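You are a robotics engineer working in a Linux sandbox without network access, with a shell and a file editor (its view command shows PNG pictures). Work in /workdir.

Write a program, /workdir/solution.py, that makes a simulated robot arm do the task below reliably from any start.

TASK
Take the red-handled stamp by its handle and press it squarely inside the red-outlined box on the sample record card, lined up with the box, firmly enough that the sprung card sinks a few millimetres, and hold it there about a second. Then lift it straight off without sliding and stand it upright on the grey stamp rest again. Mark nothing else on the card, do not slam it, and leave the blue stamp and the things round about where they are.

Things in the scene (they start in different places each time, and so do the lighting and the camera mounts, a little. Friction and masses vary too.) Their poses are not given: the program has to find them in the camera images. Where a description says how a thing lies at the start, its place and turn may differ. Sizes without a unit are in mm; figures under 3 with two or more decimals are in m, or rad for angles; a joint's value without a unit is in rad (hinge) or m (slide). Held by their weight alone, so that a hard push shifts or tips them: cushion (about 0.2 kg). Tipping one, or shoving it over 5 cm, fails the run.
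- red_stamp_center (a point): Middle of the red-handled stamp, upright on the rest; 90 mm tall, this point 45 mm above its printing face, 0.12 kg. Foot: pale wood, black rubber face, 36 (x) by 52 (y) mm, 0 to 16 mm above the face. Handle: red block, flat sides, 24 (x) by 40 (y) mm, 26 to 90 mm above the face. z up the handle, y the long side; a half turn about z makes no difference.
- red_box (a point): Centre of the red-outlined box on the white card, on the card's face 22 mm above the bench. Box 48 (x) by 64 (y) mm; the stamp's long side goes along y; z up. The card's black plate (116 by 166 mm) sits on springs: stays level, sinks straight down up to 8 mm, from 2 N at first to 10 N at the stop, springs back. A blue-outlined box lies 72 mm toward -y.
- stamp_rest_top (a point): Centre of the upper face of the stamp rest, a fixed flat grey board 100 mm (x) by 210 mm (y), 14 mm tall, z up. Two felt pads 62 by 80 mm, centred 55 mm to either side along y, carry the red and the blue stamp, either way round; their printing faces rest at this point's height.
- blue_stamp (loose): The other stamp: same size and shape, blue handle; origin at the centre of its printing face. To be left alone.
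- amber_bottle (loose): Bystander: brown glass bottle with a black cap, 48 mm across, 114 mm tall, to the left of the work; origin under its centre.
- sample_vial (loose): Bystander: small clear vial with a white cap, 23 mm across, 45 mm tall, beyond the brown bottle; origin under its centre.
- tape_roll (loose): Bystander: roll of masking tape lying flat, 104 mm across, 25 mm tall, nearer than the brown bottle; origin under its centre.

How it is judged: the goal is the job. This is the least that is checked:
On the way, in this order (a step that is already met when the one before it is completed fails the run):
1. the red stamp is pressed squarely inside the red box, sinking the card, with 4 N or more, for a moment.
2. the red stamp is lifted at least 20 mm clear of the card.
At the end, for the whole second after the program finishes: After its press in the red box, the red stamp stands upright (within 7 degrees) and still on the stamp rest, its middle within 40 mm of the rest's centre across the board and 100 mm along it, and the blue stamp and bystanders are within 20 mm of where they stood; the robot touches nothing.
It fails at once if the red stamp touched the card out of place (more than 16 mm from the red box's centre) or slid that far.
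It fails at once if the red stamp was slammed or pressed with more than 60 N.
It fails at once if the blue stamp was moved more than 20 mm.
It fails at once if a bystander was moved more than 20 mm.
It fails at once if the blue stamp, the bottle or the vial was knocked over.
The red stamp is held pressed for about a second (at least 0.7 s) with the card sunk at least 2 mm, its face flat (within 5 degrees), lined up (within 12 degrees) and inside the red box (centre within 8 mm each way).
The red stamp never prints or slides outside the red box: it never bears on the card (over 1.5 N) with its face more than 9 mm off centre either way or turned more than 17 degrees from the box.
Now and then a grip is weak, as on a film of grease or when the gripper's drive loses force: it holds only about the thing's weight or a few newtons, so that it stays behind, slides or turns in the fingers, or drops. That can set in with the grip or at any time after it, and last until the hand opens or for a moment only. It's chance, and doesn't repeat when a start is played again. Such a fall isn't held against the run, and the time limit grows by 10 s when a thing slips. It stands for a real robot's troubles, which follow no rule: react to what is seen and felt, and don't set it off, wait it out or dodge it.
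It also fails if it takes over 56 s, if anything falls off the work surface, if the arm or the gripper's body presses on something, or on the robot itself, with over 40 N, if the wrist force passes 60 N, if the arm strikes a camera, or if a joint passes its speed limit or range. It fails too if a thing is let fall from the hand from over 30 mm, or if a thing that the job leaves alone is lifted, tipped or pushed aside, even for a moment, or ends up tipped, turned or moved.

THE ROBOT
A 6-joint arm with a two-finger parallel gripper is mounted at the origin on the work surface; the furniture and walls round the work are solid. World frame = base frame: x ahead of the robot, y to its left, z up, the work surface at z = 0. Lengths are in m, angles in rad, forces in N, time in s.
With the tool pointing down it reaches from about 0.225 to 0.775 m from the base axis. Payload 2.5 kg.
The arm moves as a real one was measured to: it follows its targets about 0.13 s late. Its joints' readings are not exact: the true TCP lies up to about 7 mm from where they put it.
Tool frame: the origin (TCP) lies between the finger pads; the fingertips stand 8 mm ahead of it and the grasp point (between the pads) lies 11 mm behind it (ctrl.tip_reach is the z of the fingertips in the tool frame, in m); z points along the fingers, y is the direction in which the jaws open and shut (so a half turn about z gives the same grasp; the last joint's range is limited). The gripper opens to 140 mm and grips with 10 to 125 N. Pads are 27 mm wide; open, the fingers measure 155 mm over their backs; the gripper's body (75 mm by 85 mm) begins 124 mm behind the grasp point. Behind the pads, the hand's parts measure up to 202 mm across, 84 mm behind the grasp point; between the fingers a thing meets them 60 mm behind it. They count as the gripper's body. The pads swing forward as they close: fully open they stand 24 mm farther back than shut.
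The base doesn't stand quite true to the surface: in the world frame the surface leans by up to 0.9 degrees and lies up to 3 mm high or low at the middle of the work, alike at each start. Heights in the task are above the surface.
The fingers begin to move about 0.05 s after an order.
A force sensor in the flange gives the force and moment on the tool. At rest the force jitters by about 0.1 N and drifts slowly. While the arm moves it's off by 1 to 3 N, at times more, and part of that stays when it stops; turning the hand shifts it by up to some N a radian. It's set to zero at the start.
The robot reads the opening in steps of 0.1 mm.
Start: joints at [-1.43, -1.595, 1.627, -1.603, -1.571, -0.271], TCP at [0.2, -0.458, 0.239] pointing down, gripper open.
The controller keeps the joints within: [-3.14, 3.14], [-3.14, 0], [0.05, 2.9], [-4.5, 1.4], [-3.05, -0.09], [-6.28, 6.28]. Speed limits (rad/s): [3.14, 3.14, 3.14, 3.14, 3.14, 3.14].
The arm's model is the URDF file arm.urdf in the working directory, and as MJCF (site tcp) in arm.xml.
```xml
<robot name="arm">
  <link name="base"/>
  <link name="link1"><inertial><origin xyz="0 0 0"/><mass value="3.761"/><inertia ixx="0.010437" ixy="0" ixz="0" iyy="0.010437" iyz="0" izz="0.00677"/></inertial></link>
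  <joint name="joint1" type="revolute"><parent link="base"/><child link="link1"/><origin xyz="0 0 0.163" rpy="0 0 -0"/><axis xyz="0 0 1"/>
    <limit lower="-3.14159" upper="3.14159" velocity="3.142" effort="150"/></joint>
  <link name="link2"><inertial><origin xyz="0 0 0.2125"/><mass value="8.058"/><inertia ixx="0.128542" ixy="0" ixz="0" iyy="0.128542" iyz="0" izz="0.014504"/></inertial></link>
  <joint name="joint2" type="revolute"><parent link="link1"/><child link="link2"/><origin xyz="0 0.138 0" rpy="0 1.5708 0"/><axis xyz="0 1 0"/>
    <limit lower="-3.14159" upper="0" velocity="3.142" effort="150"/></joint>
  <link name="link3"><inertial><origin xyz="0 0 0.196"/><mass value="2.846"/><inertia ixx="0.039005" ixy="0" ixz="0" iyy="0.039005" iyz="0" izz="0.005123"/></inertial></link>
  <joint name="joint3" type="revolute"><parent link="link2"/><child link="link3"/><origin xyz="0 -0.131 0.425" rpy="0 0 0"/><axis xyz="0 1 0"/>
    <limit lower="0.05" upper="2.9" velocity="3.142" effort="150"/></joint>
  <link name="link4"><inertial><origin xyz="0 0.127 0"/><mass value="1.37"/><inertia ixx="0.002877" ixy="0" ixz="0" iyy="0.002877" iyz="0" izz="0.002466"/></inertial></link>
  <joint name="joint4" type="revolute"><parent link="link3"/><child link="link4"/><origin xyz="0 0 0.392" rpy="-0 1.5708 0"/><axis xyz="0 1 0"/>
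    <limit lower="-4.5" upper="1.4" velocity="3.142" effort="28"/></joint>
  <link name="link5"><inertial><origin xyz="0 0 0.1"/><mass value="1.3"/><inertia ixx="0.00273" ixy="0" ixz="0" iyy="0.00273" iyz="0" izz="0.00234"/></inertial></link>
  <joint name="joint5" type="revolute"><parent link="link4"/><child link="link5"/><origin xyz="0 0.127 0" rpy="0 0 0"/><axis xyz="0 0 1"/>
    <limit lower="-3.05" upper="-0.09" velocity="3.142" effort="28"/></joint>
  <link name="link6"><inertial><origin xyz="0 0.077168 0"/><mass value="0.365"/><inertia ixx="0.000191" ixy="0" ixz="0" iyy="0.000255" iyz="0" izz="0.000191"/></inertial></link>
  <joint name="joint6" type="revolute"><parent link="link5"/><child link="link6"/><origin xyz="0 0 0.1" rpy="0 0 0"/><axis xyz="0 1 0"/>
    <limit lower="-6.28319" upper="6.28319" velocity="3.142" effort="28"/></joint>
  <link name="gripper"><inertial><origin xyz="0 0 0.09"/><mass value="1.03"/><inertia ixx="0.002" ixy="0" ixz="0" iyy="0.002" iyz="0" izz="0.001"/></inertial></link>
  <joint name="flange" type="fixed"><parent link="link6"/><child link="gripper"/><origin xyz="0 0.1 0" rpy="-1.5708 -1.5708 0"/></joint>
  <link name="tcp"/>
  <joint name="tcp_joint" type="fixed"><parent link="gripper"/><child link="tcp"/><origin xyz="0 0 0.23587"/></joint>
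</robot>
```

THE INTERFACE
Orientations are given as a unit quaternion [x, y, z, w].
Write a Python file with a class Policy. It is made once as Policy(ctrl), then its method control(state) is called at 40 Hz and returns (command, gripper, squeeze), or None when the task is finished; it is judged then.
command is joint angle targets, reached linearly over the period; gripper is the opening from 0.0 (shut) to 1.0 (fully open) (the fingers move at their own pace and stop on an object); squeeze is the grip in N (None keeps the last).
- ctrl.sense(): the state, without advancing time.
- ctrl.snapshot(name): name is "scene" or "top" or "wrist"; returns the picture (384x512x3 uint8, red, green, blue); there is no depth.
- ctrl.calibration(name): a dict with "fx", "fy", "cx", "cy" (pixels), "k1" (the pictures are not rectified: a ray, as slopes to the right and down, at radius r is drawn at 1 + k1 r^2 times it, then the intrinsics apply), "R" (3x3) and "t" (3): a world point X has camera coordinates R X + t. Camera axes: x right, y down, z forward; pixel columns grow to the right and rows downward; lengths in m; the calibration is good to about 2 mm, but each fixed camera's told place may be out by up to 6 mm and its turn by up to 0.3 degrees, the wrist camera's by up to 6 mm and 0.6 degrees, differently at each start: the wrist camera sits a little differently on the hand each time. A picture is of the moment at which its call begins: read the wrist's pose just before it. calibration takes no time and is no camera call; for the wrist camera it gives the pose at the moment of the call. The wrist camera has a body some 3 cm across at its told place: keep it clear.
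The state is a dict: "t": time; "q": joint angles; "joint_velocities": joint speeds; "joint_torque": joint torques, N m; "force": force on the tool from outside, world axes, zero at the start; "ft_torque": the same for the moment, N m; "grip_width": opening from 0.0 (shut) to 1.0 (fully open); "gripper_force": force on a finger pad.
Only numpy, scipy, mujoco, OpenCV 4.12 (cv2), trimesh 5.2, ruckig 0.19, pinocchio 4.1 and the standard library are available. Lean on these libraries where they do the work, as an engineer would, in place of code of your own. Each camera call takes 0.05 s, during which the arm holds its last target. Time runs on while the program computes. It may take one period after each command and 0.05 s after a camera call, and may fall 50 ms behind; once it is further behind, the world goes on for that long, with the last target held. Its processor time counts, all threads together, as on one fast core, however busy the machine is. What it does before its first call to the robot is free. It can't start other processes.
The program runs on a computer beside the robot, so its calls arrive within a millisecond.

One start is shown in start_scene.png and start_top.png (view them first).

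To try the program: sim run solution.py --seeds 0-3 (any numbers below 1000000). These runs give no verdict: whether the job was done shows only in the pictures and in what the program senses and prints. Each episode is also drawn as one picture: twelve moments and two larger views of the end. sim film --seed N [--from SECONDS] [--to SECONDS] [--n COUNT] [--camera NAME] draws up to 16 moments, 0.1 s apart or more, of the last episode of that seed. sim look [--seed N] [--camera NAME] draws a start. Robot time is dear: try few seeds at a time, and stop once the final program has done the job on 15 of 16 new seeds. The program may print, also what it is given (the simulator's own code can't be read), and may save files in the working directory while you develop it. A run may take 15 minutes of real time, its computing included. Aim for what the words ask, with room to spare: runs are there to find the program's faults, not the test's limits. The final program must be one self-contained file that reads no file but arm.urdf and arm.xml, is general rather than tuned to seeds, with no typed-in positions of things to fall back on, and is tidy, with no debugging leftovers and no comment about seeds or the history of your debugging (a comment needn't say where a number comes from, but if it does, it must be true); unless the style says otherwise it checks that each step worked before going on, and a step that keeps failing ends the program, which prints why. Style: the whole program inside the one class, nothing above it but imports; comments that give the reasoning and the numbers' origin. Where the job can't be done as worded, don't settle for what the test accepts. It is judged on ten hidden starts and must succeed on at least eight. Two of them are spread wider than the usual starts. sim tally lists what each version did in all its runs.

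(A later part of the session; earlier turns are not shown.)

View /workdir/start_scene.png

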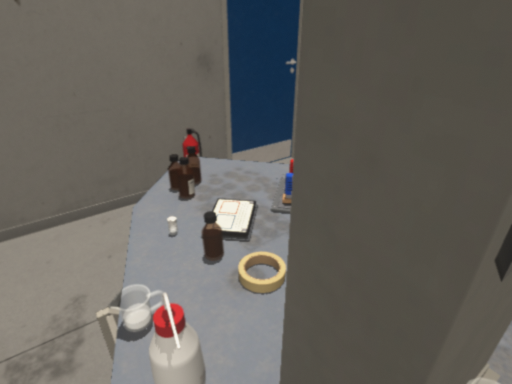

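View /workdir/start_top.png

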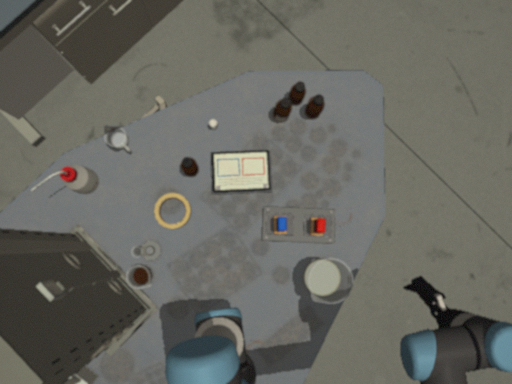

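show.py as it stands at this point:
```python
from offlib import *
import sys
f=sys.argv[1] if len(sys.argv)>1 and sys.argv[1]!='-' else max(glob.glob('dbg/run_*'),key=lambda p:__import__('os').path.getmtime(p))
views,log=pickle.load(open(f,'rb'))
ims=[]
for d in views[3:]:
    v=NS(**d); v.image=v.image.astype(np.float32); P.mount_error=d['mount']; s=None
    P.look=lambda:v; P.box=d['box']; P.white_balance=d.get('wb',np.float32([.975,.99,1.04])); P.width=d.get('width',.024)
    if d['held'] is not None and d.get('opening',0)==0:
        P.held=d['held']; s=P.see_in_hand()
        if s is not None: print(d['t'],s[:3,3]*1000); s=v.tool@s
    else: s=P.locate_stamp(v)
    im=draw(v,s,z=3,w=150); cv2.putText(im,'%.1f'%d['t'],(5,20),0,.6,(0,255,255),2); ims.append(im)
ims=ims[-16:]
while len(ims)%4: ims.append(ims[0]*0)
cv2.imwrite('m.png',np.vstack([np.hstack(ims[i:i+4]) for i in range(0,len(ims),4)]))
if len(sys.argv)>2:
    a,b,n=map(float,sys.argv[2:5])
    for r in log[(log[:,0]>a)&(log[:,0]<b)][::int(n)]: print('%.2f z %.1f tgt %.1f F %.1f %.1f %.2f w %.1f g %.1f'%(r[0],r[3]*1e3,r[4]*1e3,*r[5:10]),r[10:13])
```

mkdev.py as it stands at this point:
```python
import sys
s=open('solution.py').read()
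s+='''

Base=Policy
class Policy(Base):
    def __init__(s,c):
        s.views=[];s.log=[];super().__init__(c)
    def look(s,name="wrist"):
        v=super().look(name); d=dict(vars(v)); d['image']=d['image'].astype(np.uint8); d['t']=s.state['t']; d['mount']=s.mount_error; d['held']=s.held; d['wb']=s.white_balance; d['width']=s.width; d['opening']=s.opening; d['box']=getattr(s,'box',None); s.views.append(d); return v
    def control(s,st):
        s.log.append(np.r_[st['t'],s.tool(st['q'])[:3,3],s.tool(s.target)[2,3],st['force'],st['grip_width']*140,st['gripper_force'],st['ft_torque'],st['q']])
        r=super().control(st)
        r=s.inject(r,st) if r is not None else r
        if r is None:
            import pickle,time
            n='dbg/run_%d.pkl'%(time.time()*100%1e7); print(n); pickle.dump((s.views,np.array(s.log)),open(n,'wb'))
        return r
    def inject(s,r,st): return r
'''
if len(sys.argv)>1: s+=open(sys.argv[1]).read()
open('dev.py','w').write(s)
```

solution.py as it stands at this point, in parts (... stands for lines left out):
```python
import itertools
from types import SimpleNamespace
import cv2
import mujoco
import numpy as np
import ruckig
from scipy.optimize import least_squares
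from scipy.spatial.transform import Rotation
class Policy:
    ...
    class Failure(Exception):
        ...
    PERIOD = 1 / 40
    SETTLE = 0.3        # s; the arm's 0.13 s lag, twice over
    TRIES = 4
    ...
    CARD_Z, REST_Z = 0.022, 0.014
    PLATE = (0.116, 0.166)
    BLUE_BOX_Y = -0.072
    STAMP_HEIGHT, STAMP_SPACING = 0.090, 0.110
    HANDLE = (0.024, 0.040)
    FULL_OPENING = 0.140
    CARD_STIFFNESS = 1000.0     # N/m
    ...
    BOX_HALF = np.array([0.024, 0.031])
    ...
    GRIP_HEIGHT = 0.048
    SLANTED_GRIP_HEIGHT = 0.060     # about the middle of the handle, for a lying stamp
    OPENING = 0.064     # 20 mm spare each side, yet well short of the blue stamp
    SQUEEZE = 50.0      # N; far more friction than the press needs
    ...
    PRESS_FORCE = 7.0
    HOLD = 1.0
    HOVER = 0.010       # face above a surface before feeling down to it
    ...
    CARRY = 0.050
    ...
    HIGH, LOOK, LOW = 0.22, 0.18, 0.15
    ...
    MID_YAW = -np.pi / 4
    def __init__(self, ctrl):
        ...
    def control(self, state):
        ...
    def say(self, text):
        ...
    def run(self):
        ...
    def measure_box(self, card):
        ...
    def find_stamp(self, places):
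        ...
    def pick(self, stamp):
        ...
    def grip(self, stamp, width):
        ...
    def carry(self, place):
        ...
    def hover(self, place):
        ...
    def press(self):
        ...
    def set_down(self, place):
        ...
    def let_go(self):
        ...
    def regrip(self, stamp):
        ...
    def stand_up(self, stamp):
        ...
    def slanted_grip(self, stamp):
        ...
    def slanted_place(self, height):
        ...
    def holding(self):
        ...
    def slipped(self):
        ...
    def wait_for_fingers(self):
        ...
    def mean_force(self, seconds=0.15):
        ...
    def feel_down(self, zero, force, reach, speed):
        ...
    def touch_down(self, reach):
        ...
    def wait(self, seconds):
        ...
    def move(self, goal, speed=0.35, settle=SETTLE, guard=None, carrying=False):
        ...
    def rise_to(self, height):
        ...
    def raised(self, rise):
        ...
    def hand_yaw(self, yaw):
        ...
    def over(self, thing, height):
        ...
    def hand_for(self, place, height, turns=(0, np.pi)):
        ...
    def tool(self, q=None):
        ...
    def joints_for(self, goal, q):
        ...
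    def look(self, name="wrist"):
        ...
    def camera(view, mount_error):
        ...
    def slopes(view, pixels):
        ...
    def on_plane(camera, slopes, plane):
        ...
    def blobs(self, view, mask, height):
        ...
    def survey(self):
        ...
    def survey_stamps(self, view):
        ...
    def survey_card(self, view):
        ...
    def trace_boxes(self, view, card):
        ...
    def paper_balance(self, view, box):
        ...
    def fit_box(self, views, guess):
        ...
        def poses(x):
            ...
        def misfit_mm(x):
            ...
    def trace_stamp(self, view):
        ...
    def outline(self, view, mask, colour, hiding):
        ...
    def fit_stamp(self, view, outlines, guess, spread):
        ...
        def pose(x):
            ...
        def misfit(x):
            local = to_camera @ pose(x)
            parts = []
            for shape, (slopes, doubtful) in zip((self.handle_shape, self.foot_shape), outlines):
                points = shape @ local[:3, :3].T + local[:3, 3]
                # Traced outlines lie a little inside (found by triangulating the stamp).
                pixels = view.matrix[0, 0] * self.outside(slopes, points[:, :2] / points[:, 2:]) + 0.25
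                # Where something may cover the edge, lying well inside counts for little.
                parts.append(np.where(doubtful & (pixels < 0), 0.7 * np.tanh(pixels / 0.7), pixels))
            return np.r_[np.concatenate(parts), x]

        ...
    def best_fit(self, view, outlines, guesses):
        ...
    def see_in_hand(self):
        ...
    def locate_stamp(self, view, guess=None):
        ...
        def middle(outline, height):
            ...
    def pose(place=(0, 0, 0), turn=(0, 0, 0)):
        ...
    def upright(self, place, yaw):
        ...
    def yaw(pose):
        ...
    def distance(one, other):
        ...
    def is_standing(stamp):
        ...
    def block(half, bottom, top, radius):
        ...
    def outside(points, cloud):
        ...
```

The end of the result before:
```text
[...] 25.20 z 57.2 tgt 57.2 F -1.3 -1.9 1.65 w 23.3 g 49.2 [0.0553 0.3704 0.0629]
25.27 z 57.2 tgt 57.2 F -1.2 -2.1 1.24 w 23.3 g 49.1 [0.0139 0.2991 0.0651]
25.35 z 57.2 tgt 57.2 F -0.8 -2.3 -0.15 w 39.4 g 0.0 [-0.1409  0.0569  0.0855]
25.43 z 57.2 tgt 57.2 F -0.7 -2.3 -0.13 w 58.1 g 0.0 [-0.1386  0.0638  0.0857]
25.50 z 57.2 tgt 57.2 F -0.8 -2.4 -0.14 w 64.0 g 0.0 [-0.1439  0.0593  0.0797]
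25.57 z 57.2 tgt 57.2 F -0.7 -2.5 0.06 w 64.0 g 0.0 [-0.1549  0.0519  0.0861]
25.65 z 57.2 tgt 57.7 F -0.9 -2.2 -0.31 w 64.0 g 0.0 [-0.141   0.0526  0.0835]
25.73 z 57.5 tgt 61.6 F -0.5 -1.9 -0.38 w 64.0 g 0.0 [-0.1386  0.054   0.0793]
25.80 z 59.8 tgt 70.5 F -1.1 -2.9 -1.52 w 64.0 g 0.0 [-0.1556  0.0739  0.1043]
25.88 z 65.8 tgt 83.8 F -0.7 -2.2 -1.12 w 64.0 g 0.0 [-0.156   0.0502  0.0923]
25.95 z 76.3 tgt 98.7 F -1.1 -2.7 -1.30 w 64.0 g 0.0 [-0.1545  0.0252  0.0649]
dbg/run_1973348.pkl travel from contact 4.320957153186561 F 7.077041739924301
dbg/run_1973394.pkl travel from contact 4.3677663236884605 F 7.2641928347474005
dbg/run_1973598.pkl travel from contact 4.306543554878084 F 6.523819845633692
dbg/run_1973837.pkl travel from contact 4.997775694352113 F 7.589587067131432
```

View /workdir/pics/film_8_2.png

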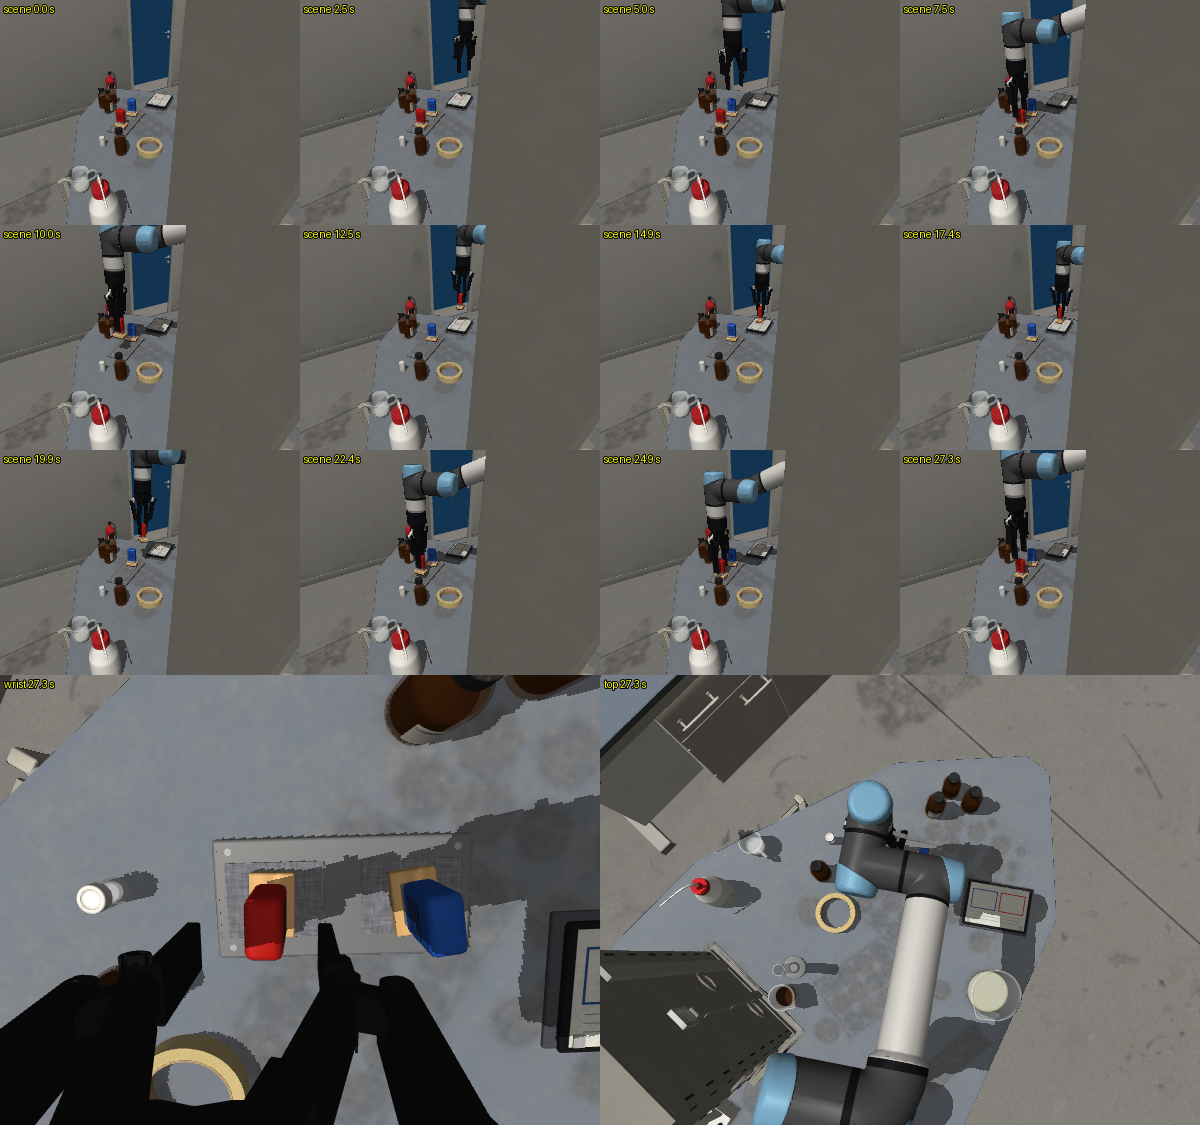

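```bash
cd /workdir; sed -i 's/points\[:, 2:\]) + 0.25/points[:, 2:]) + 0.4/' solution.py; for f in dbg/run_1973837.pkl dbg/run_1973348.pkl; do python3 show.py $f | grep -v "fit [3-9]" | head -9; done
cat > inj_drop.py <<'E'
    def inject(s,r,st):
        if not hasattr(s,'t0'): s.t0=None
        if s.t0 is None and s.home is not None and s.distance(s.tool(),s.home)>0.6*s.distance(s.box,s.home): s.t0=st['t']; s.say('INJECT')
        if s.t0 and st['t']<s.t0+.3: return r[0],.3,r[2]
        return r
E
cat > inj_weak.py <<'E'
    def inject(s,r,st):
        if not hasattr(s,'t0'): s.t0=None
        if s.t0 is None and s.home is not None and s.distance(s.tool(),s.box)<.003 and (s.tool()@s.held)[2,3]<s.box[2,3]+0.000: s.t0=st['t']; s.say('INJECT')
        if s.t0 and s.opening>0: s.t0=0
        if s.t0: return r[0],24.1/140,10
        return r
E
python3 mkdev.py inj_drop.py; sim run dev.py --seeds 2-3 | grep -v "DBG \["; python3 mkdev.py inj_weak.py; sim run dev.py --seeds 4| grep -v "DBG \["
```

```text
  0.0 s  DBG fit 0.28 [ 647.6 -276.     9.5] 92.0 1.00
  0.0 s  DBG fit 0.35 [ 647.7 -275.7   10.2] 91.6 1.00
  0.0 s  DBG fit 0.28 [ 647.9 -275.5   12.3] 91.5 1.00
8.95 [ 0.4156 -0.2179 44.7054]
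  0.0 s  DBG fit 0.27 [ 647.9 -275.5   12.2] 91.5 1.00
8.95 [ 0.4019 -0.1993 44.8628]
  0.0 s  DBG fit 0.27 [ 647.7 -275.3   73.2] 91.6 1.00
10.125 [ 0.4361 -0.2364 44.8872]
  0.0 s  DBG fit 0.31 [ 504.3 -160.8   73.1] -3.2 1.00
  0.0 s  DBG fit 0.30 [638.5  -4.   13. ] 75.4 1.00
  0.0 s  DBG fit 0.37 [638.5  -3.7  12.2] 75.4 1.00
  0.0 s  DBG fit 0.31 [639.   -3.2  14.5] 75.3 1.00
8.425 [ 0.6033 -0.4715 44.4683]
  0.0 s  DBG fit 0.30 [638.9  -3.3  14.2] 75.3 1.00
8.425 [ 0.5663 -0.4597 44.8221]
  0.0 s  DBG fit 0.29 [638.7  -3.2  74.1] 75.3 1.00
9.575 [ 0.4985 -0.4579 44.8207]
  0.0 s  DBG fit 0.27 [ 493.6 -339.4   73.2] -12.0 1.00
seed 2: ran (41.9 s)
  peaks (forces smoothed over 0.04 s; joint_speed as a share of its limit): {'wrist_N': 6.24, 'joint_speed': 0.53}
  printed:
      3.6 s  red box at [ 0.4937 -0.3394  0.0238], camera off by [ 5.  -2.6  0. ] mm
      5.8 s  DBG fit 4.00 [ 6.568e+02 -6.000e-01  9.000e+01] -12.5 1.00
      5.8 s  DBG fit 0.30 [638.5  -4.   13. ] 75.4 1.00
      6.8 s  DBG fit 0.36 [638.5  -3.8  12.6] 75.3 1.00
      8.4 s  DBG fit 0.30 [638.9  -3.3  14.4] 75.1 1.00
      8.4 s  DBG fit 0.29 [638.8  -3.3  14.1] 75.1 1.00
      9.6 s  DBG fit 0.30 [638.6  -3.3  73.4] 75.1 1.00
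     11.4 s  INJECT
     11.8 s  the stamp is not in the hand
     12.2 s  the stamp is not in the hand
     12.4 s  the stamp is not in the hand
     12.8 s  the stamp is not in the hand
     13.1 s  the stamp is not in the hand
     14.5 s  DBG fit 0.40 [ 535.8 -254.1   24.7] 5.6 1.00
     15.7 s  DBG fit 0.44 [ 536.2 -253.7   22.9] 5.6 1.00
     17.4 s  DBG fit 0.29 [ 536.6 -253.7   22.1] 5.6 1.00
     17.4 s  DBG fit 0.28 [ 536.6 -253.6   21.8] 5.6 1.00
     18.5 s  DBG fit 0.29 [ 536.7 -253.4   48.2] 5.7 1.00
     18.5 s  the stamp slipped 25 mm and 0 degrees
     19.2 s  DBG fit 0.29 [ 536.5 -253.7   32.5] 5.6 1.00
     22.8 s  DBG fit 0.44 [ 536.9 -254.    23.2] 4.5 1.00
     23.7 s  DBG fit 0.45 [ 537.  -254.    23.1] 4.7 1.00
     25.4 s  DBG fit 0.31 [ 537.4 -253.9   21.9] 4.6 1.00
     25.4 s  DBG fit 0.31 [ 537.3 -253.8   21.6] 4.7 1.00
     26.4 s  DBG fit 0.28 [ 537.2 -253.9   73.7] 4.7 1.00
     27.6 s  DBG fit 0.27 [ 493.7 -339.2   72.8] -12.0 1.00
     28.7 s  DBG fit 0.27 [ 493.6 -339.2   32.8] -12.0 1.00
     31.6 s  DBG fit 0.27 [ 493.8 -339.3   16.9] -12.0 1.00
     31.6 s  pressed with 6.8 N or more, card down 6.9 mm, off centre by -0.1 and -0.1 mm, tilted 0.2 degrees
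     31.6 s  DBG fit 0.27 [ 493.8 -339.3   16.8] -12.0 1.00
     32.8 s  DBG fit 0.27 [ 493.7 -339.2   72.4] -12.0 1.00
     36.2 s  DBG fit 0.29 [638.7  -3.3  73.6] 75.0 1.00
     37.4 s  DBG fit 0.28 [638.7  -3.3  24.3] 75.1 1.00
     40.5 s  DBG fit 5.02 [655.9  -1.4  77.3] -13.1 1.00
     40.5 s  DBG fit 0.36 [638.8  -3.1  12.8] 74.5 1.00
     40.5 s  done: pressed, and the stamp stands on its rest
    dbg/run_1985215.pkl
seed 3: ran (54.0 s, 0.05 s of it while the program computed)
  peaks (forces smoothed over 0.04 s; joint_speed as a share of its limit): {'wrist_N': 18.65, 'joint_speed': 0.68}
  printed:
      4.2 s  red box at [ 0.5657 -0.0808  0.0268], camera off by [1.2 0.1 0. ] mm
      6.3 s  DBG fit 3.98 [ 539.7 -323.    95.4] -9.4 1.00
      6.3 s  DBG fit 0.30 [ 522.5 -326.6   17.9] 78.9 1.00
      7.2 s  DBG fit 0.36 [ 522.6 -326.6   17.9] 78.8 1.00
      8.9 s  DBG fit 0.26 [ 522.4 -327.1   18.3] 79.0 1.00
      8.9 s  DBG fit 0.27 [ 522.4 -327.1   18.4] 79.1 1.00
     10.1 s  DBG fit 0.27 [ 522.3 -327.    76.8] 79.1 1.00
     11.8 s  INJECT
     12.2 s  the stamp is not in the hand
     12.5 s  the stamp is not in the hand
     12.8 s  the stamp is not in the hand
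     13.1 s  the stamp is not in the hand
     13.4 s  the stamp is not in the hand
     14.9 s  DBG fit 9.36 [ 576.8 -200.1  121.4] 10.9 1.00
     14.9 s  DBG fit 9.36 [ 576.8 -200.1  121.4] 10.9 1.00
     14.9 s  DBG fit 9.36 [ 576.8 -200.   120.9] -169.2 1.00
     14.9 s  DBG fit 5.49 [ 578.3 -193.3  219.3] 173.3 -0.98
     14.9 s  DBG fit 6.28 [ 589.1 -160.1   20.3] 9.5 0.79
     16.0 s  DBG fit 8.94 [ 578.2 -193.9  151.7] -32.6 1.00
     16.0 s  DBG fit 9.89 [ 571.  -195.4  128.2] 6.4 1.00
     16.0 s  DBG fit 9.87 [ 570.1 -195.   134.7] -174.3 1.00
     16.0 s  DBG fit 3.34 [ 578.9 -142.5   33.7] 0.4 0.01
     16.0 s  DBG fit 0.20 [ 584.8 -142.1   36.3] 10.3 0.00
     16.0 s  the stamp has toppled, standing it up
     18.8 s  DBG fit 0.31 [ 584.5 -144.5   35. ] 10.4 -0.00
     22.8 s  DBG fit 0.29 [ 584.4 -143.6   35.2] 10.6 -0.02
     26.2 s  DBG fit 0.25 [ 522.9 -327.2  132.6] 78.9 1.00
     31.0 s  DBG fit 5.45 [ 517.6 -333.4   15.3] -13.1 1.00
     31.0 s  DBG fit 0.40 [ 523.3 -327.3   16.2] 78.9 1.00
     33.8 s  DBG fit 0.41 [ 527.7 -327.8   17.7] 79.0 1.00
     35.6 s  DBG fit 0.27 [ 527.5 -328.2   18.1] 79.2 1.00
     35.6 s  DBG fit 0.26 [ 527.6 -328.3   18.4] 79.2 1.00
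     36.8 s  DBG fit 0.27 [ 527.5 -328.2   76.9] 79.3 1.00
     40.0 s  DBG fit 0.26 [565.6 -80.8  76. ] 2.5 1.00
     41.0 s  DBG fit 0.30 [565.7 -80.8  36.2] 2.6 1.00
     44.0 s  DBG fit 0.29 [565.7 -80.8  20. ] 2.4 1.00
     44.0 s  pressed with 6.7 N or more, card down 6.8 mm, off centre by 0.0 and -0.0 mm, tilted 0.2 degrees
     44.0 s  DBG fit 0.28 [565.7 -80.8  19.9] 2.4 1.00
     45.1 s  DBG fit 0.26 [565.7 -80.8  75.7] 2.5 1.00
     48.4 s  DBG fit 0.26 [ 522.4 -327.    77. ] 79.1 1.00
     49.5 s  DBG fit 0.26 [ 522.4 -327.    28.4] 79.1 1.00
     52.6 s  DBG fit 4.79 [ 538.6 -323.6   84.7] -9.5 1.00
     52.6 s  DBG fit 0.39 [ 522.8 -326.6   17.9] 78.6 1.00
     52.6 s  done: pressed, and the stamp stands on its rest
    dbg/run_1986176.pkl
seed 2 drawn, picture: /workdir/pics/film_10_2.png
seed 3 drawn, picture: /workdir/pics/film_10_3.png
2 run
seed 4: ran (36.13 s)
  peaks (forces smoothed over 0.04 s; joint_speed as a share of its limit): {'wrist_N': 6.26, 'joint_speed': 0.53}
  printed:
      3.8 s  red box at [ 0.5495 -0.3119  0.0195], camera off by [ 0.2 -0.2 -0. ] mm
      6.0 s  DBG fit 3.79 [563.4 -11.3  92.8] -9.0 1.00
      6.0 s  DBG fit 0.31 [547.7 -15.6   8.1] 79.7 1.00
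      7.0 s  DBG fit 0.40 [547.5 -15.7   8.1] 79.8 1.00
      8.7 s  DBG fit 0.26 [548.  -16.1  10.9] 80.1 1.00
      8.7 s  DBG fit 0.27 [548.  -16.2  11.1] 80.2 1.00
      9.8 s  DBG fit 0.27 [547.8 -16.1  69.4] 80.2 1.00
     13.2 s  DBG fit 0.27 [ 549.6 -311.7   68.9] -11.7 1.00
     14.3 s  DBG fit 0.27 [ 549.6 -311.7   29.1] -11.6 1.00
     15.5 s  INJECT
     16.6 s  DBG fit 0.31 [ 549.6 -311.8   17. ] -11.5 1.00
     16.6 s  the stamp slipped 8 mm and 0 degrees
     18.0 s  DBG fit 0.39 [ 550.3 -311.4   16.3] -11.8 1.00
     18.6 s  DBG fit 0.41 [ 550.2 -311.6   16.8] -11.9 1.00
     20.2 s  DBG fit 0.29 [ 549.7 -311.7   18. ] -11.5 1.00
     20.2 s  DBG fit 0.29 [ 549.7 -311.7   18. ] -11.5 1.00
     21.3 s  DBG fit 0.29 [ 549.7 -311.6   69.2] -11.5 1.00
     21.9 s  DBG fit 0.30 [ 549.5 -311.8   69.4] -11.6 1.00
     23.0 s  DBG fit 0.28 [ 549.4 -311.8   29.6] -11.5 1.00
     25.9 s  DBG fit 0.29 [ 549.5 -311.9   13.1] -11.6 1.00
     25.9 s  pressed with 6.9 N or more, card down 6.5 mm, off centre by -0.0 and 0.0 mm, tilted 0.2 degrees
     25.9 s  DBG fit 0.29 [ 549.5 -311.9   13. ] -11.6 1.00
     27.1 s  DBG fit 0.30 [ 549.5 -311.8   68.9] -11.6 1.00
     30.5 s  DBG fit 0.27 [548.  -16.2  69.8] 80.3 1.00
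     31.7 s  DBG fit 0.27 [548.  -16.2  21.3] 80.2 1.00
     34.8 s  DBG fit 5.30 [559.8 -33.4  65.6] -9.1 1.00
     34.8 s  DBG fit 0.32 [547.9 -15.6   8.7] 80.1 1.00
     34.8 s  done: pressed, and the stamp stands on its rest
    dbg/run_1992108.pkl
seed 4 drawn, picture: /workdir/pics/film_11_4.png
1 run
```

```bash
cd /workdir; python3 show.py dbg/run_1985215.pkl 17.3 19.5 4 | grep " z "; python3 show.py dbg/run_1986176.pkl 19 34 6 | grep " z "; sim film --seed 3 --from 11.5 --to 34 --n 16 --camera top; python3 -c "
import pickle,cv2,numpy as np
v,l=pickle.load(open('dbg/run_1986176.pkl','rb'))
a=[d['image'][...,::-1] for d in v if 14<d['t']<36][:9]
while len(a)<9:a.append(a[0]*0)
cv2.imwrite('m2.png',np.vstack([np.hstack(a[i:i+3]) for i in (0,3,6)]))"
```

View /workdir/m2.png

```text
17.32 z 71.0 tgt 70.9 F -0.5 -0.8 1.34 w 23.0 g 51.8 [0.0956 0.1046 0.0113]
17.52 z 71.0 tgt 71.1 F -1.1 -1.0 0.97 w 23.8 g 15.2 [-0.0129  0.2742  0.0185]
17.62 z 71.3 tgt 75.3 F -0.2 -1.2 -0.71 w 23.9 g 4.0 [-0.002   0.0457  0.0227]
17.73 z 75.0 tgt 86.2 F -0.5 -1.0 -1.77 w 23.9 g 3.5 [ 0.0216 -0.1004  0.0127]
17.82 z 84.1 tgt 98.2 F 0.5 -0.2 -0.89 w 23.9 g 2.7 [0.0053 0.0126 0.0108]
17.93 z 95.5 tgt 110.2 F -0.8 -0.9 -2.52 w 21.6 g 54.7 [-0.0143 -0.0681  0.0065]
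18.02 z 107.3 tgt 119.9 F -0.5 -1.7 -0.40 w 21.6 g 56.1 [ 0.011 -0.013  0.01 ]
18.12 z 117.0 tgt 122.6 F -0.0 -0.2 -0.47 w 21.6 g 56.1 [ 0.0128 -0.0266  0.0083]
18.23 z 121.3 tgt 122.6 F 0.3 -0.5 -0.26 w 21.6 g 56.1 [ 0.0042 -0.0097  0.0052]
18.32 z 122.3 tgt 122.6 F -0.1 -0.1 -0.56 w 21.6 g 56.1 [ 0.0056 -0.0111 -0.0009]
18.43 z 122.5 tgt 122.6 F -0.5 -0.1 -0.79 w 21.6 g 56.1 [ 0.0034 -0.0138  0.0028]
18.57 z 122.5 tgt 122.4 F -0.3 -0.0 -0.89 w 21.6 g 56.1 [ 0.0006 -0.0054  0.0035]
18.68 z 122.2 tgt 118.5 F 0.1 -0.8 -0.19 w 21.6 g 56.1 [ 0.0152 -0.004   0.0046]
18.77 z 118.8 tgt 110.8 F 0.0 0.8 -0.59 w 21.6 g 56.1 [ 0.0095 -0.0237 -0.0018]
18.88 z 112.4 tgt 106.6 F -0.2 -0.6 -1.56 w 21.6 g 56.1 [-0.0155  0.0026  0.0105]
18.98 z 107.9 tgt 106.4 F -0.4 0.1 -1.50 w 21.6 g 56.1 [-0.0179  0.0088  0.0079]
19.07 z 106.6 tgt 106.4 F -0.6 -0.7 -1.25 w 21.6 g 56.1 [-0.0162 -0.0034  0.0072]
19.18 z 106.4 tgt 106.4 F -0.8 -0.2 -0.90 w 21.6 g 56.1 [-0.0085 -0.0085  0.0024]
19.32 z 106.3 tgt 106.4 F -0.8 -0.1 -0.81 w 21.6 g 56.1 [-0.0058 -0.0102  0.0059]
19.43 z 106.2 tgt 104.2 F -0.4 -0.4 -0.92 w 21.6 g 56.1 [-0.0149 -0.0035  0.0043]
19.02 z 147.3 tgt 136.8 F -1.5 -2.0 0.37 w 64.0 g 0.0 [-1.2477 -0.2448  0.0543]
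19.18 z 131.5 tgt 112.8 F -1.7 -2.2 -0.17 w 64.0 g 0.0 [-1.3058 -0.264   0.0433]
19.32 z 110.3 tgt 100.4 F -1.5 -1.8 -1.45 w 64.0 g 0.0 [-1.4437 -0.3037  0.0417]
19.48 z 101.1 tgt 99.3 F -0.9 -1.7 -1.05 w 64.0 g 0.2 [-1.2953 -0.358  -0.0468]
19.62 z 97.5 tgt 89.8 F -1.3 -1.7 0.04 w 64.0 g 0.2 [-1.1999 -0.3277 -0.0391]
19.77 z 87.5 tgt 77.8 F -0.8 -2.7 0.25 w 64.0 g 0.2 [-1.2399 -0.3397 -0.0471]
19.93 z 76.8 tgt 69.8 F 6.4 -5.2 25.96 w 64.0 g 10.2 [ 3.3619  0.2109 -1.4047]
20.07 z 70.5 tgt 69.8 F -1.6 -1.4 -0.70 w 64.0 g 0.3 [-1.3162 -0.3468 -0.0356]
20.23 z 70.0 tgt 69.8 F -1.4 -1.9 0.04 w 64.0 g 0.4 [-1.2644 -0.3546 -0.0506]
20.38 z 69.9 tgt 69.5 F -1.9 -1.9 -0.05 w 64.0 g 0.3 [-1.2768 -0.3425 -0.0454]
20.52 z 69.4 tgt 68.6 F -1.5 -1.8 -0.25 w 64.0 g 0.3 [-1.2932 -0.3443 -0.0456]
20.68 z 68.5 tgt 67.7 F -1.4 -2.0 0.10 w 64.0 g 0.3 [-1.2842 -0.3465 -0.0464]
20.82 z 67.6 tgt 66.8 F -1.5 -1.8 -0.43 w 64.0 g 0.3 [-1.2901 -0.3482 -0.051 ]
20.98 z 66.7 tgt 65.9 F -0.9 -1.6 -0.21 w 64.0 g 0.3 [-1.2838 -0.3574 -0.0542]
21.12 z 65.8 tgt 65.0 F -1.1 -1.7 -0.09 w 64.0 g 0.4 [-1.2854 -0.3566 -0.055 ]
21.27 z 64.9 tgt 64.1 F -1.2 -2.1 0.12 w 64.0 g 0.4 [-1.2767 -0.3539 -0.0532]
21.43 z 64.0 tgt 63.2 F -0.6 -2.4 0.37 w 64.0 g 0.4 [-1.275  -0.3569 -0.0627]
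21.57 z 63.1 tgt 62.3 F -1.1 -2.0 0.22 w 64.0 g 0.4 [-1.2659 -0.3537 -0.0687]
21.73 z 62.3 tgt 61.4 F -0.6 -2.0 0.80 w 64.0 g 0.4 [-1.2566 -0.372  -0.065 ]
21.88 z 61.4 tgt 60.5 F -0.5 -1.7 0.53 w 64.0 g 0.4 [-1.2667 -0.3543 -0.076 ]
22.02 z 60.4 tgt 59.6 F -0.9 -1.7 0.12 w 64.0 g 0.4 [-1.2674 -0.3552 -0.0707]
22.18 z 59.6 tgt 58.7 F -0.8 -2.1 0.25 w 64.0 g 0.4 [-1.2689 -0.3707 -0.0763]
22.32 z 58.7 tgt 57.8 F -0.8 -1.3 0.56 w 64.0 g 0.4 [-1.2654 -0.3761 -0.076 ]
22.48 z 58.0 tgt 57.8 F -1.1 -1.6 0.45 w 64.0 g 0.4 [-1.2712 -0.3773 -0.0799]
22.62 z 57.9 tgt 57.8 F -1.8 -1.1 -0.67 w 41.7 g 0.0 [-1.3539 -0.2897  0.0424]
22.77 z 58.0 tgt 57.8 F -1.6 -1.8 1.38 w 20.1 g 50.0 [-0.9784 -0.2056  0.0436]
22.98 z 58.0 tgt 59.2 F -1.5 -1.3 0.65 w 20.1 g 49.9 [-1.1539 -0.2736  0.0101]
23.12 z 62.0 tgt 75.2 F -1.8 -1.3 -3.57 w 20.1 g 49.8 [-1.8528 -0.3806  0.0562]
23.27 z 81.2 tgt 104.4 F -0.9 -1.5 -3.56 w 20.1 g 49.7 [-1.8011 -0.3689  0.0361]
23.43 z 109.8 tgt 134.4 F -0.8 -1.5 -3.71 w 20.1 g 49.7 [-1.7414 -0.3623  0.0478]
23.57 z 139.7 tgt 164.4 F -1.5 -1.4 -3.37 w 20.1 g 49.7 [-1.7253 -0.3632  0.0428]
23.73 z 168.9 tgt 187.8 F -1.5 -1.4 -2.12 w 20.1 g 49.7 [-1.6393 -0.3391  0.0454]
23.88 z 188.1 tgt 193.3 F -1.7 -1.0 -1.37 w 20.1 g 49.7 [-1.5855 -0.3285  0.0466]
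24.02 z 192.7 tgt 193.3 F -1.3 -1.0 -2.15 w 20.1 g 49.8 [-1.6938 -0.3519  0.0472]
24.18 z 193.1 tgt 193.3 F -1.4 -1.3 -2.76 w 20.1 g 49.8 [-1.7089 -0.3592  0.0419]
24.32 z 193.1 tgt 193.3 F -1.6 -1.2 -2.80 w 20.1 g 49.8 [-1.7267 -0.363   0.0369]
24.48 z 192.8 tgt 193.3 F -1.4 -1.9 -3.23 w 20.1 g 49.8 [-1.7256 -0.3997  0.0013]
24.62 z 192.6 tgt 193.4 F -0.8 -1.5 -2.80 w 20.1 g 49.7 [-1.5865 -0.3844 -0.0187]
24.77 z 192.8 tgt 193.4 F -0.4 -2.0 -2.02 w 20.1 g 49.7 [-1.2948 -0.2588  0.0002]
24.93 z 193.2 tgt 193.5 F -0.2 -1.6 -1.91 w 20.1 g 49.7 [-0.9501 -0.0367  0.015 ]
25.07 z 193.4 tgt 193.6 F -0.0 -2.0 -3.17 w 20.1 g 49.7 [-0.6375  0.2078  0.0165]
25.23 z 193.5 tgt 193.7 F -0.1 -1.2 -2.79 w 20.1 g 49.7 [-0.3278  0.5268  0.0187]
25.38 z 193.5 tgt 193.7 F 0.2 -1.3 -1.62 w 20.1 g 49.7 [-0.0612  0.8603  0.0188]
25.52 z 193.3 tgt 193.8 F -0.5 -1.8 -1.73 w 20.1 g 49.7 [0.1276 1.2205 0.0251]
25.68 z 193.0 tgt 193.8 F -0.9 -3.0 -1.22 w 20.1 g 49.7 [ 0.2157  1.6105 -0.0202]
25.82 z 193.0 tgt 193.8 F -0.9 -2.4 -2.11 w 20.1 g 49.7 [ 0.2506  1.7932 -0.0426]
25.98 z 193.3 tgt 193.9 F -0.4 -1.9 -3.24 w 20.1 g 49.7 [ 0.2993  1.7771 -0.0247]
26.12 z 193.6 tgt 193.9 F -0.7 -1.3 -2.27 w 20.1 g 49.7 [ 0.3187  1.7403 -0.0076]
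26.32 z 193.6 tgt 193.7 F -0.5 -1.3 -2.22 w 20.1 g 49.7 [ 0.3144  1.7393 -0.005 ]
26.48 z 192.0 tgt 184.1 F -0.3 -1.4 -1.02 w 20.1 g 49.8 [ 0.2964  1.6333 -0.002 ]
26.62 z 179.2 tgt 162.3 F -0.7 -2.1 -1.27 w 20.1 g 49.7 [ 0.3023  1.6756 -0.0085]
26.77 z 157.9 tgt 139.8 F 0.2 -2.1 -1.95 w 20.1 g 49.7 [ 0.3027  1.7301 -0.0078]
26.93 z 135.4 tgt 117.3 F -0.6 -1.4 -1.81 w 20.1 g 49.7 [0.3042 1.7365 0.0026]
27.07 z 113.0 tgt 96.1 F -1.6 -2.6 -1.66 w 20.1 g 49.7 [ 0.312   1.76   -0.0097]
27.23 z 94.6 tgt 88.9 F -0.7 -1.8 -2.46 w 20.1 g 49.7 [ 0.3271  1.8673 -0.0038]
27.38 z 89.2 tgt 88.9 F -1.0 -2.3 -1.64 w 20.1 g 49.7 [ 0.3026  1.7611 -0.0163]
27.52 z 88.7 tgt 88.9 F -1.3 -2.2 -2.23 w 20.1 g 49.7 [ 0.3034  1.7516 -0.0101]
27.68 z 88.6 tgt 87.6 F -1.4 -2.1 -1.77 w 20.1 g 49.7 [ 0.3001  1.7235 -0.0009]
27.82 z 86.0 tgt 83.1 F -0.9 -2.9 -1.73 w 20.1 g 49.8 [ 0.2851  1.7427 -0.0063]
27.98 z 83.2 tgt 83.1 F -0.6 -2.8 -1.54 w 20.1 g 49.7 [ 0.2897  1.7622 -0.0049]
28.12 z 82.9 tgt 83.1 F -1.1 -2.7 -1.57 w 20.1 g 49.7 [ 0.3026  1.7439 -0.0032]
28.27 z 82.9 tgt 83.1 F -1.1 -2.6 -1.23 w 20.1 g 49.7 [ 0.2883  1.7408 -0.0187]
28.43 z 82.8 tgt 82.5 F -0.7 -2.3 -1.14 w 20.1 g 49.7 [ 0.288   1.7269 -0.0053]
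28.57 z 82.1 tgt 81.6 F -0.3 -2.0 -1.55 w 20.1 g 49.7 [ 0.3084  1.731  -0.0039]
28.73 z 81.2 tgt 80.7 F -0.8 -1.9 -1.35 w 20.1 g 49.7 [0.3102 1.7391 0.0017]
28.88 z 80.3 tgt 79.8 F -0.4 -1.8 -1.71 w 20.1 g 49.7 [ 0.3154  1.7365 -0.0084]
29.02 z 79.4 tgt 78.9 F -0.2 -1.9 -1.65 w 20.1 g 49.7 [ 0.2988  1.7333 -0.0116]
29.18 z 78.5 tgt 78.0 F -0.6 -1.7 -1.75 w 20.1 g 49.7 [ 0.3121  1.7343 -0.0071]
29.32 z 77.7 tgt 77.1 F -1.2 -1.6 0.36 w 20.1 g 49.8 [0.2758 1.3173 0.0531]
29.48 z 77.6 tgt 77.6 F -0.8 -1.2 2.14 w 20.1 g 49.9 [0.308  0.9106 0.1612]
29.62 z 77.6 tgt 77.6 F -0.5 -1.8 -0.07 w 30.1 g 0.0 [0.2477 1.3683 0.0011]
29.77 z 77.6 tgt 77.6 F -0.4 -1.7 0.37 w 63.5 g 0.0 [ 0.2469  1.3675 -0.0055]
29.93 z 77.6 tgt 77.6 F -0.3 -2.0 0.30 w 64.0 g 0.0 [ 0.2429  1.3614 -0.0033]
30.07 z 77.6 tgt 78.5 F -0.4 -1.9 0.21 w 64.0 g 0.0 [ 0.2491  1.3538 -0.0008]
30.23 z 80.4 tgt 89.6 F 0.3 -2.4 -1.25 w 64.0 g 0.0 [ 0.2452  1.3758 -0.0012]
30.38 z 93.9 tgt 109.9 F 0.3 -2.5 -0.71 w 64.0 g 0.0 [ 0.233   1.3506 -0.0059]
30.52 z 113.4 tgt 126.0 F -1.0 -2.4 -0.97 w 64.0 g 0.0 [ 0.2195  1.3621 -0.0061]
30.68 z 126.5 tgt 129.7 F -1.2 -1.9 0.42 w 64.0 g 0.0 [ 0.2388  1.3596 -0.0079]
30.82 z 129.5 tgt 129.7 F -0.5 -1.7 0.00 w 64.0 g 0.0 [ 0.2376  1.3582 -0.0082]
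30.98 z 129.7 tgt 129.7 F -0.5 -1.9 0.14 w 64.0 g 0.0 [ 0.2373  1.364  -0.0102]
31.18 z 129.7 tgt 129.7 F -0.5 -2.1 -0.18 w 64.0 g 0.0 [ 0.2209  1.3671 -0.0183]
31.32 z 129.7 tgt 129.8 F -0.2 -2.9 -0.52 w 64.0 g 0.0 [ 0.2292  1.3913 -0.0375]
31.48 z 129.5 tgt 129.8 F -1.3 -1.9 -1.32 w 64.0 g 0.0 [ 0.3045  1.3795 -0.0506]
31.62 z 129.0 tgt 130.0 F -1.2 -1.8 -0.58 w 64.0 g 0.0 [ 0.4675  1.3186 -0.0313]
31.77 z 128.9 tgt 130.1 F -2.2 -2.7 -0.60 w 64.0 g 0.0 [ 0.6146  1.2212 -0.0089]
31.93 z 129.1 tgt 130.2 F -2.0 -1.4 -2.08 w 64.0 g 0.0 [ 0.7496  1.0803 -0.0087]
32.08 z 129.4 tgt 130.3 F -2.2 -1.9 -0.83 w 64.0 g 0.0 [ 0.8287  0.9325 -0.0133]
32.23 z 129.6 tgt 130.4 F -1.9 -2.0 -1.22 w 64.0 g 0.0 [ 0.8755  0.7693 -0.0145]
32.38 z 129.9 tgt 130.5 F -2.9 -1.6 -0.58 w 64.0 g 0.0 [ 0.8818  0.5954 -0.004 ]
32.52 z 130.2 tgt 130.6 F -2.8 -2.1 -1.50 w 64.0 g 0.0 [ 0.8339  0.4474 -0.0096]
32.67 z 130.4 tgt 130.7 F -0.9 -0.9 -0.49 w 64.0 g 0.0 [ 0.7709  0.2855 -0.0039]
32.83 z 130.6 tgt 130.8 F -2.2 0.3 0.02 w 64.0 g 0.0 [ 0.6574  0.1537 -0.0049]
32.98 z 130.7 tgt 131.0 F -1.7 -1.1 -1.03 w 64.0 g 0.0 [0.5085 0.0516 0.0065]
33.12 z 130.8 tgt 131.1 F -2.7 0.1 -0.21 w 64.0 g 0.0 [ 0.3293 -0.0033 -0.0058]
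33.27 z 130.9 tgt 131.1 F -1.0 -0.4 -0.27 w 64.0 g 0.0 [ 0.1284 -0.0428 -0.0005]
33.42 z 131.0 tgt 131.2 F -1.3 -1.4 -0.94 w 64.0 g 0.0 [ 0.0042 -0.0216 -0.0174]
33.58 z 131.1 tgt 131.2 F -1.1 -0.7 -0.48 w 64.0 g 0.0 [-0.032   0.0066 -0.0119]
33.73 z 131.1 tgt 131.2 F -1.4 0.4 -1.11 w 64.0 g 0.0 [0.0191 0.0157 0.0017]
33.92 z 131.2 tgt 131.2 F -1.4 0.4 -1.18 w 64.0 g 0.0 [0.0098 0.0179 0.0063]
picture: /workdir/pics/part_0_3.png
```

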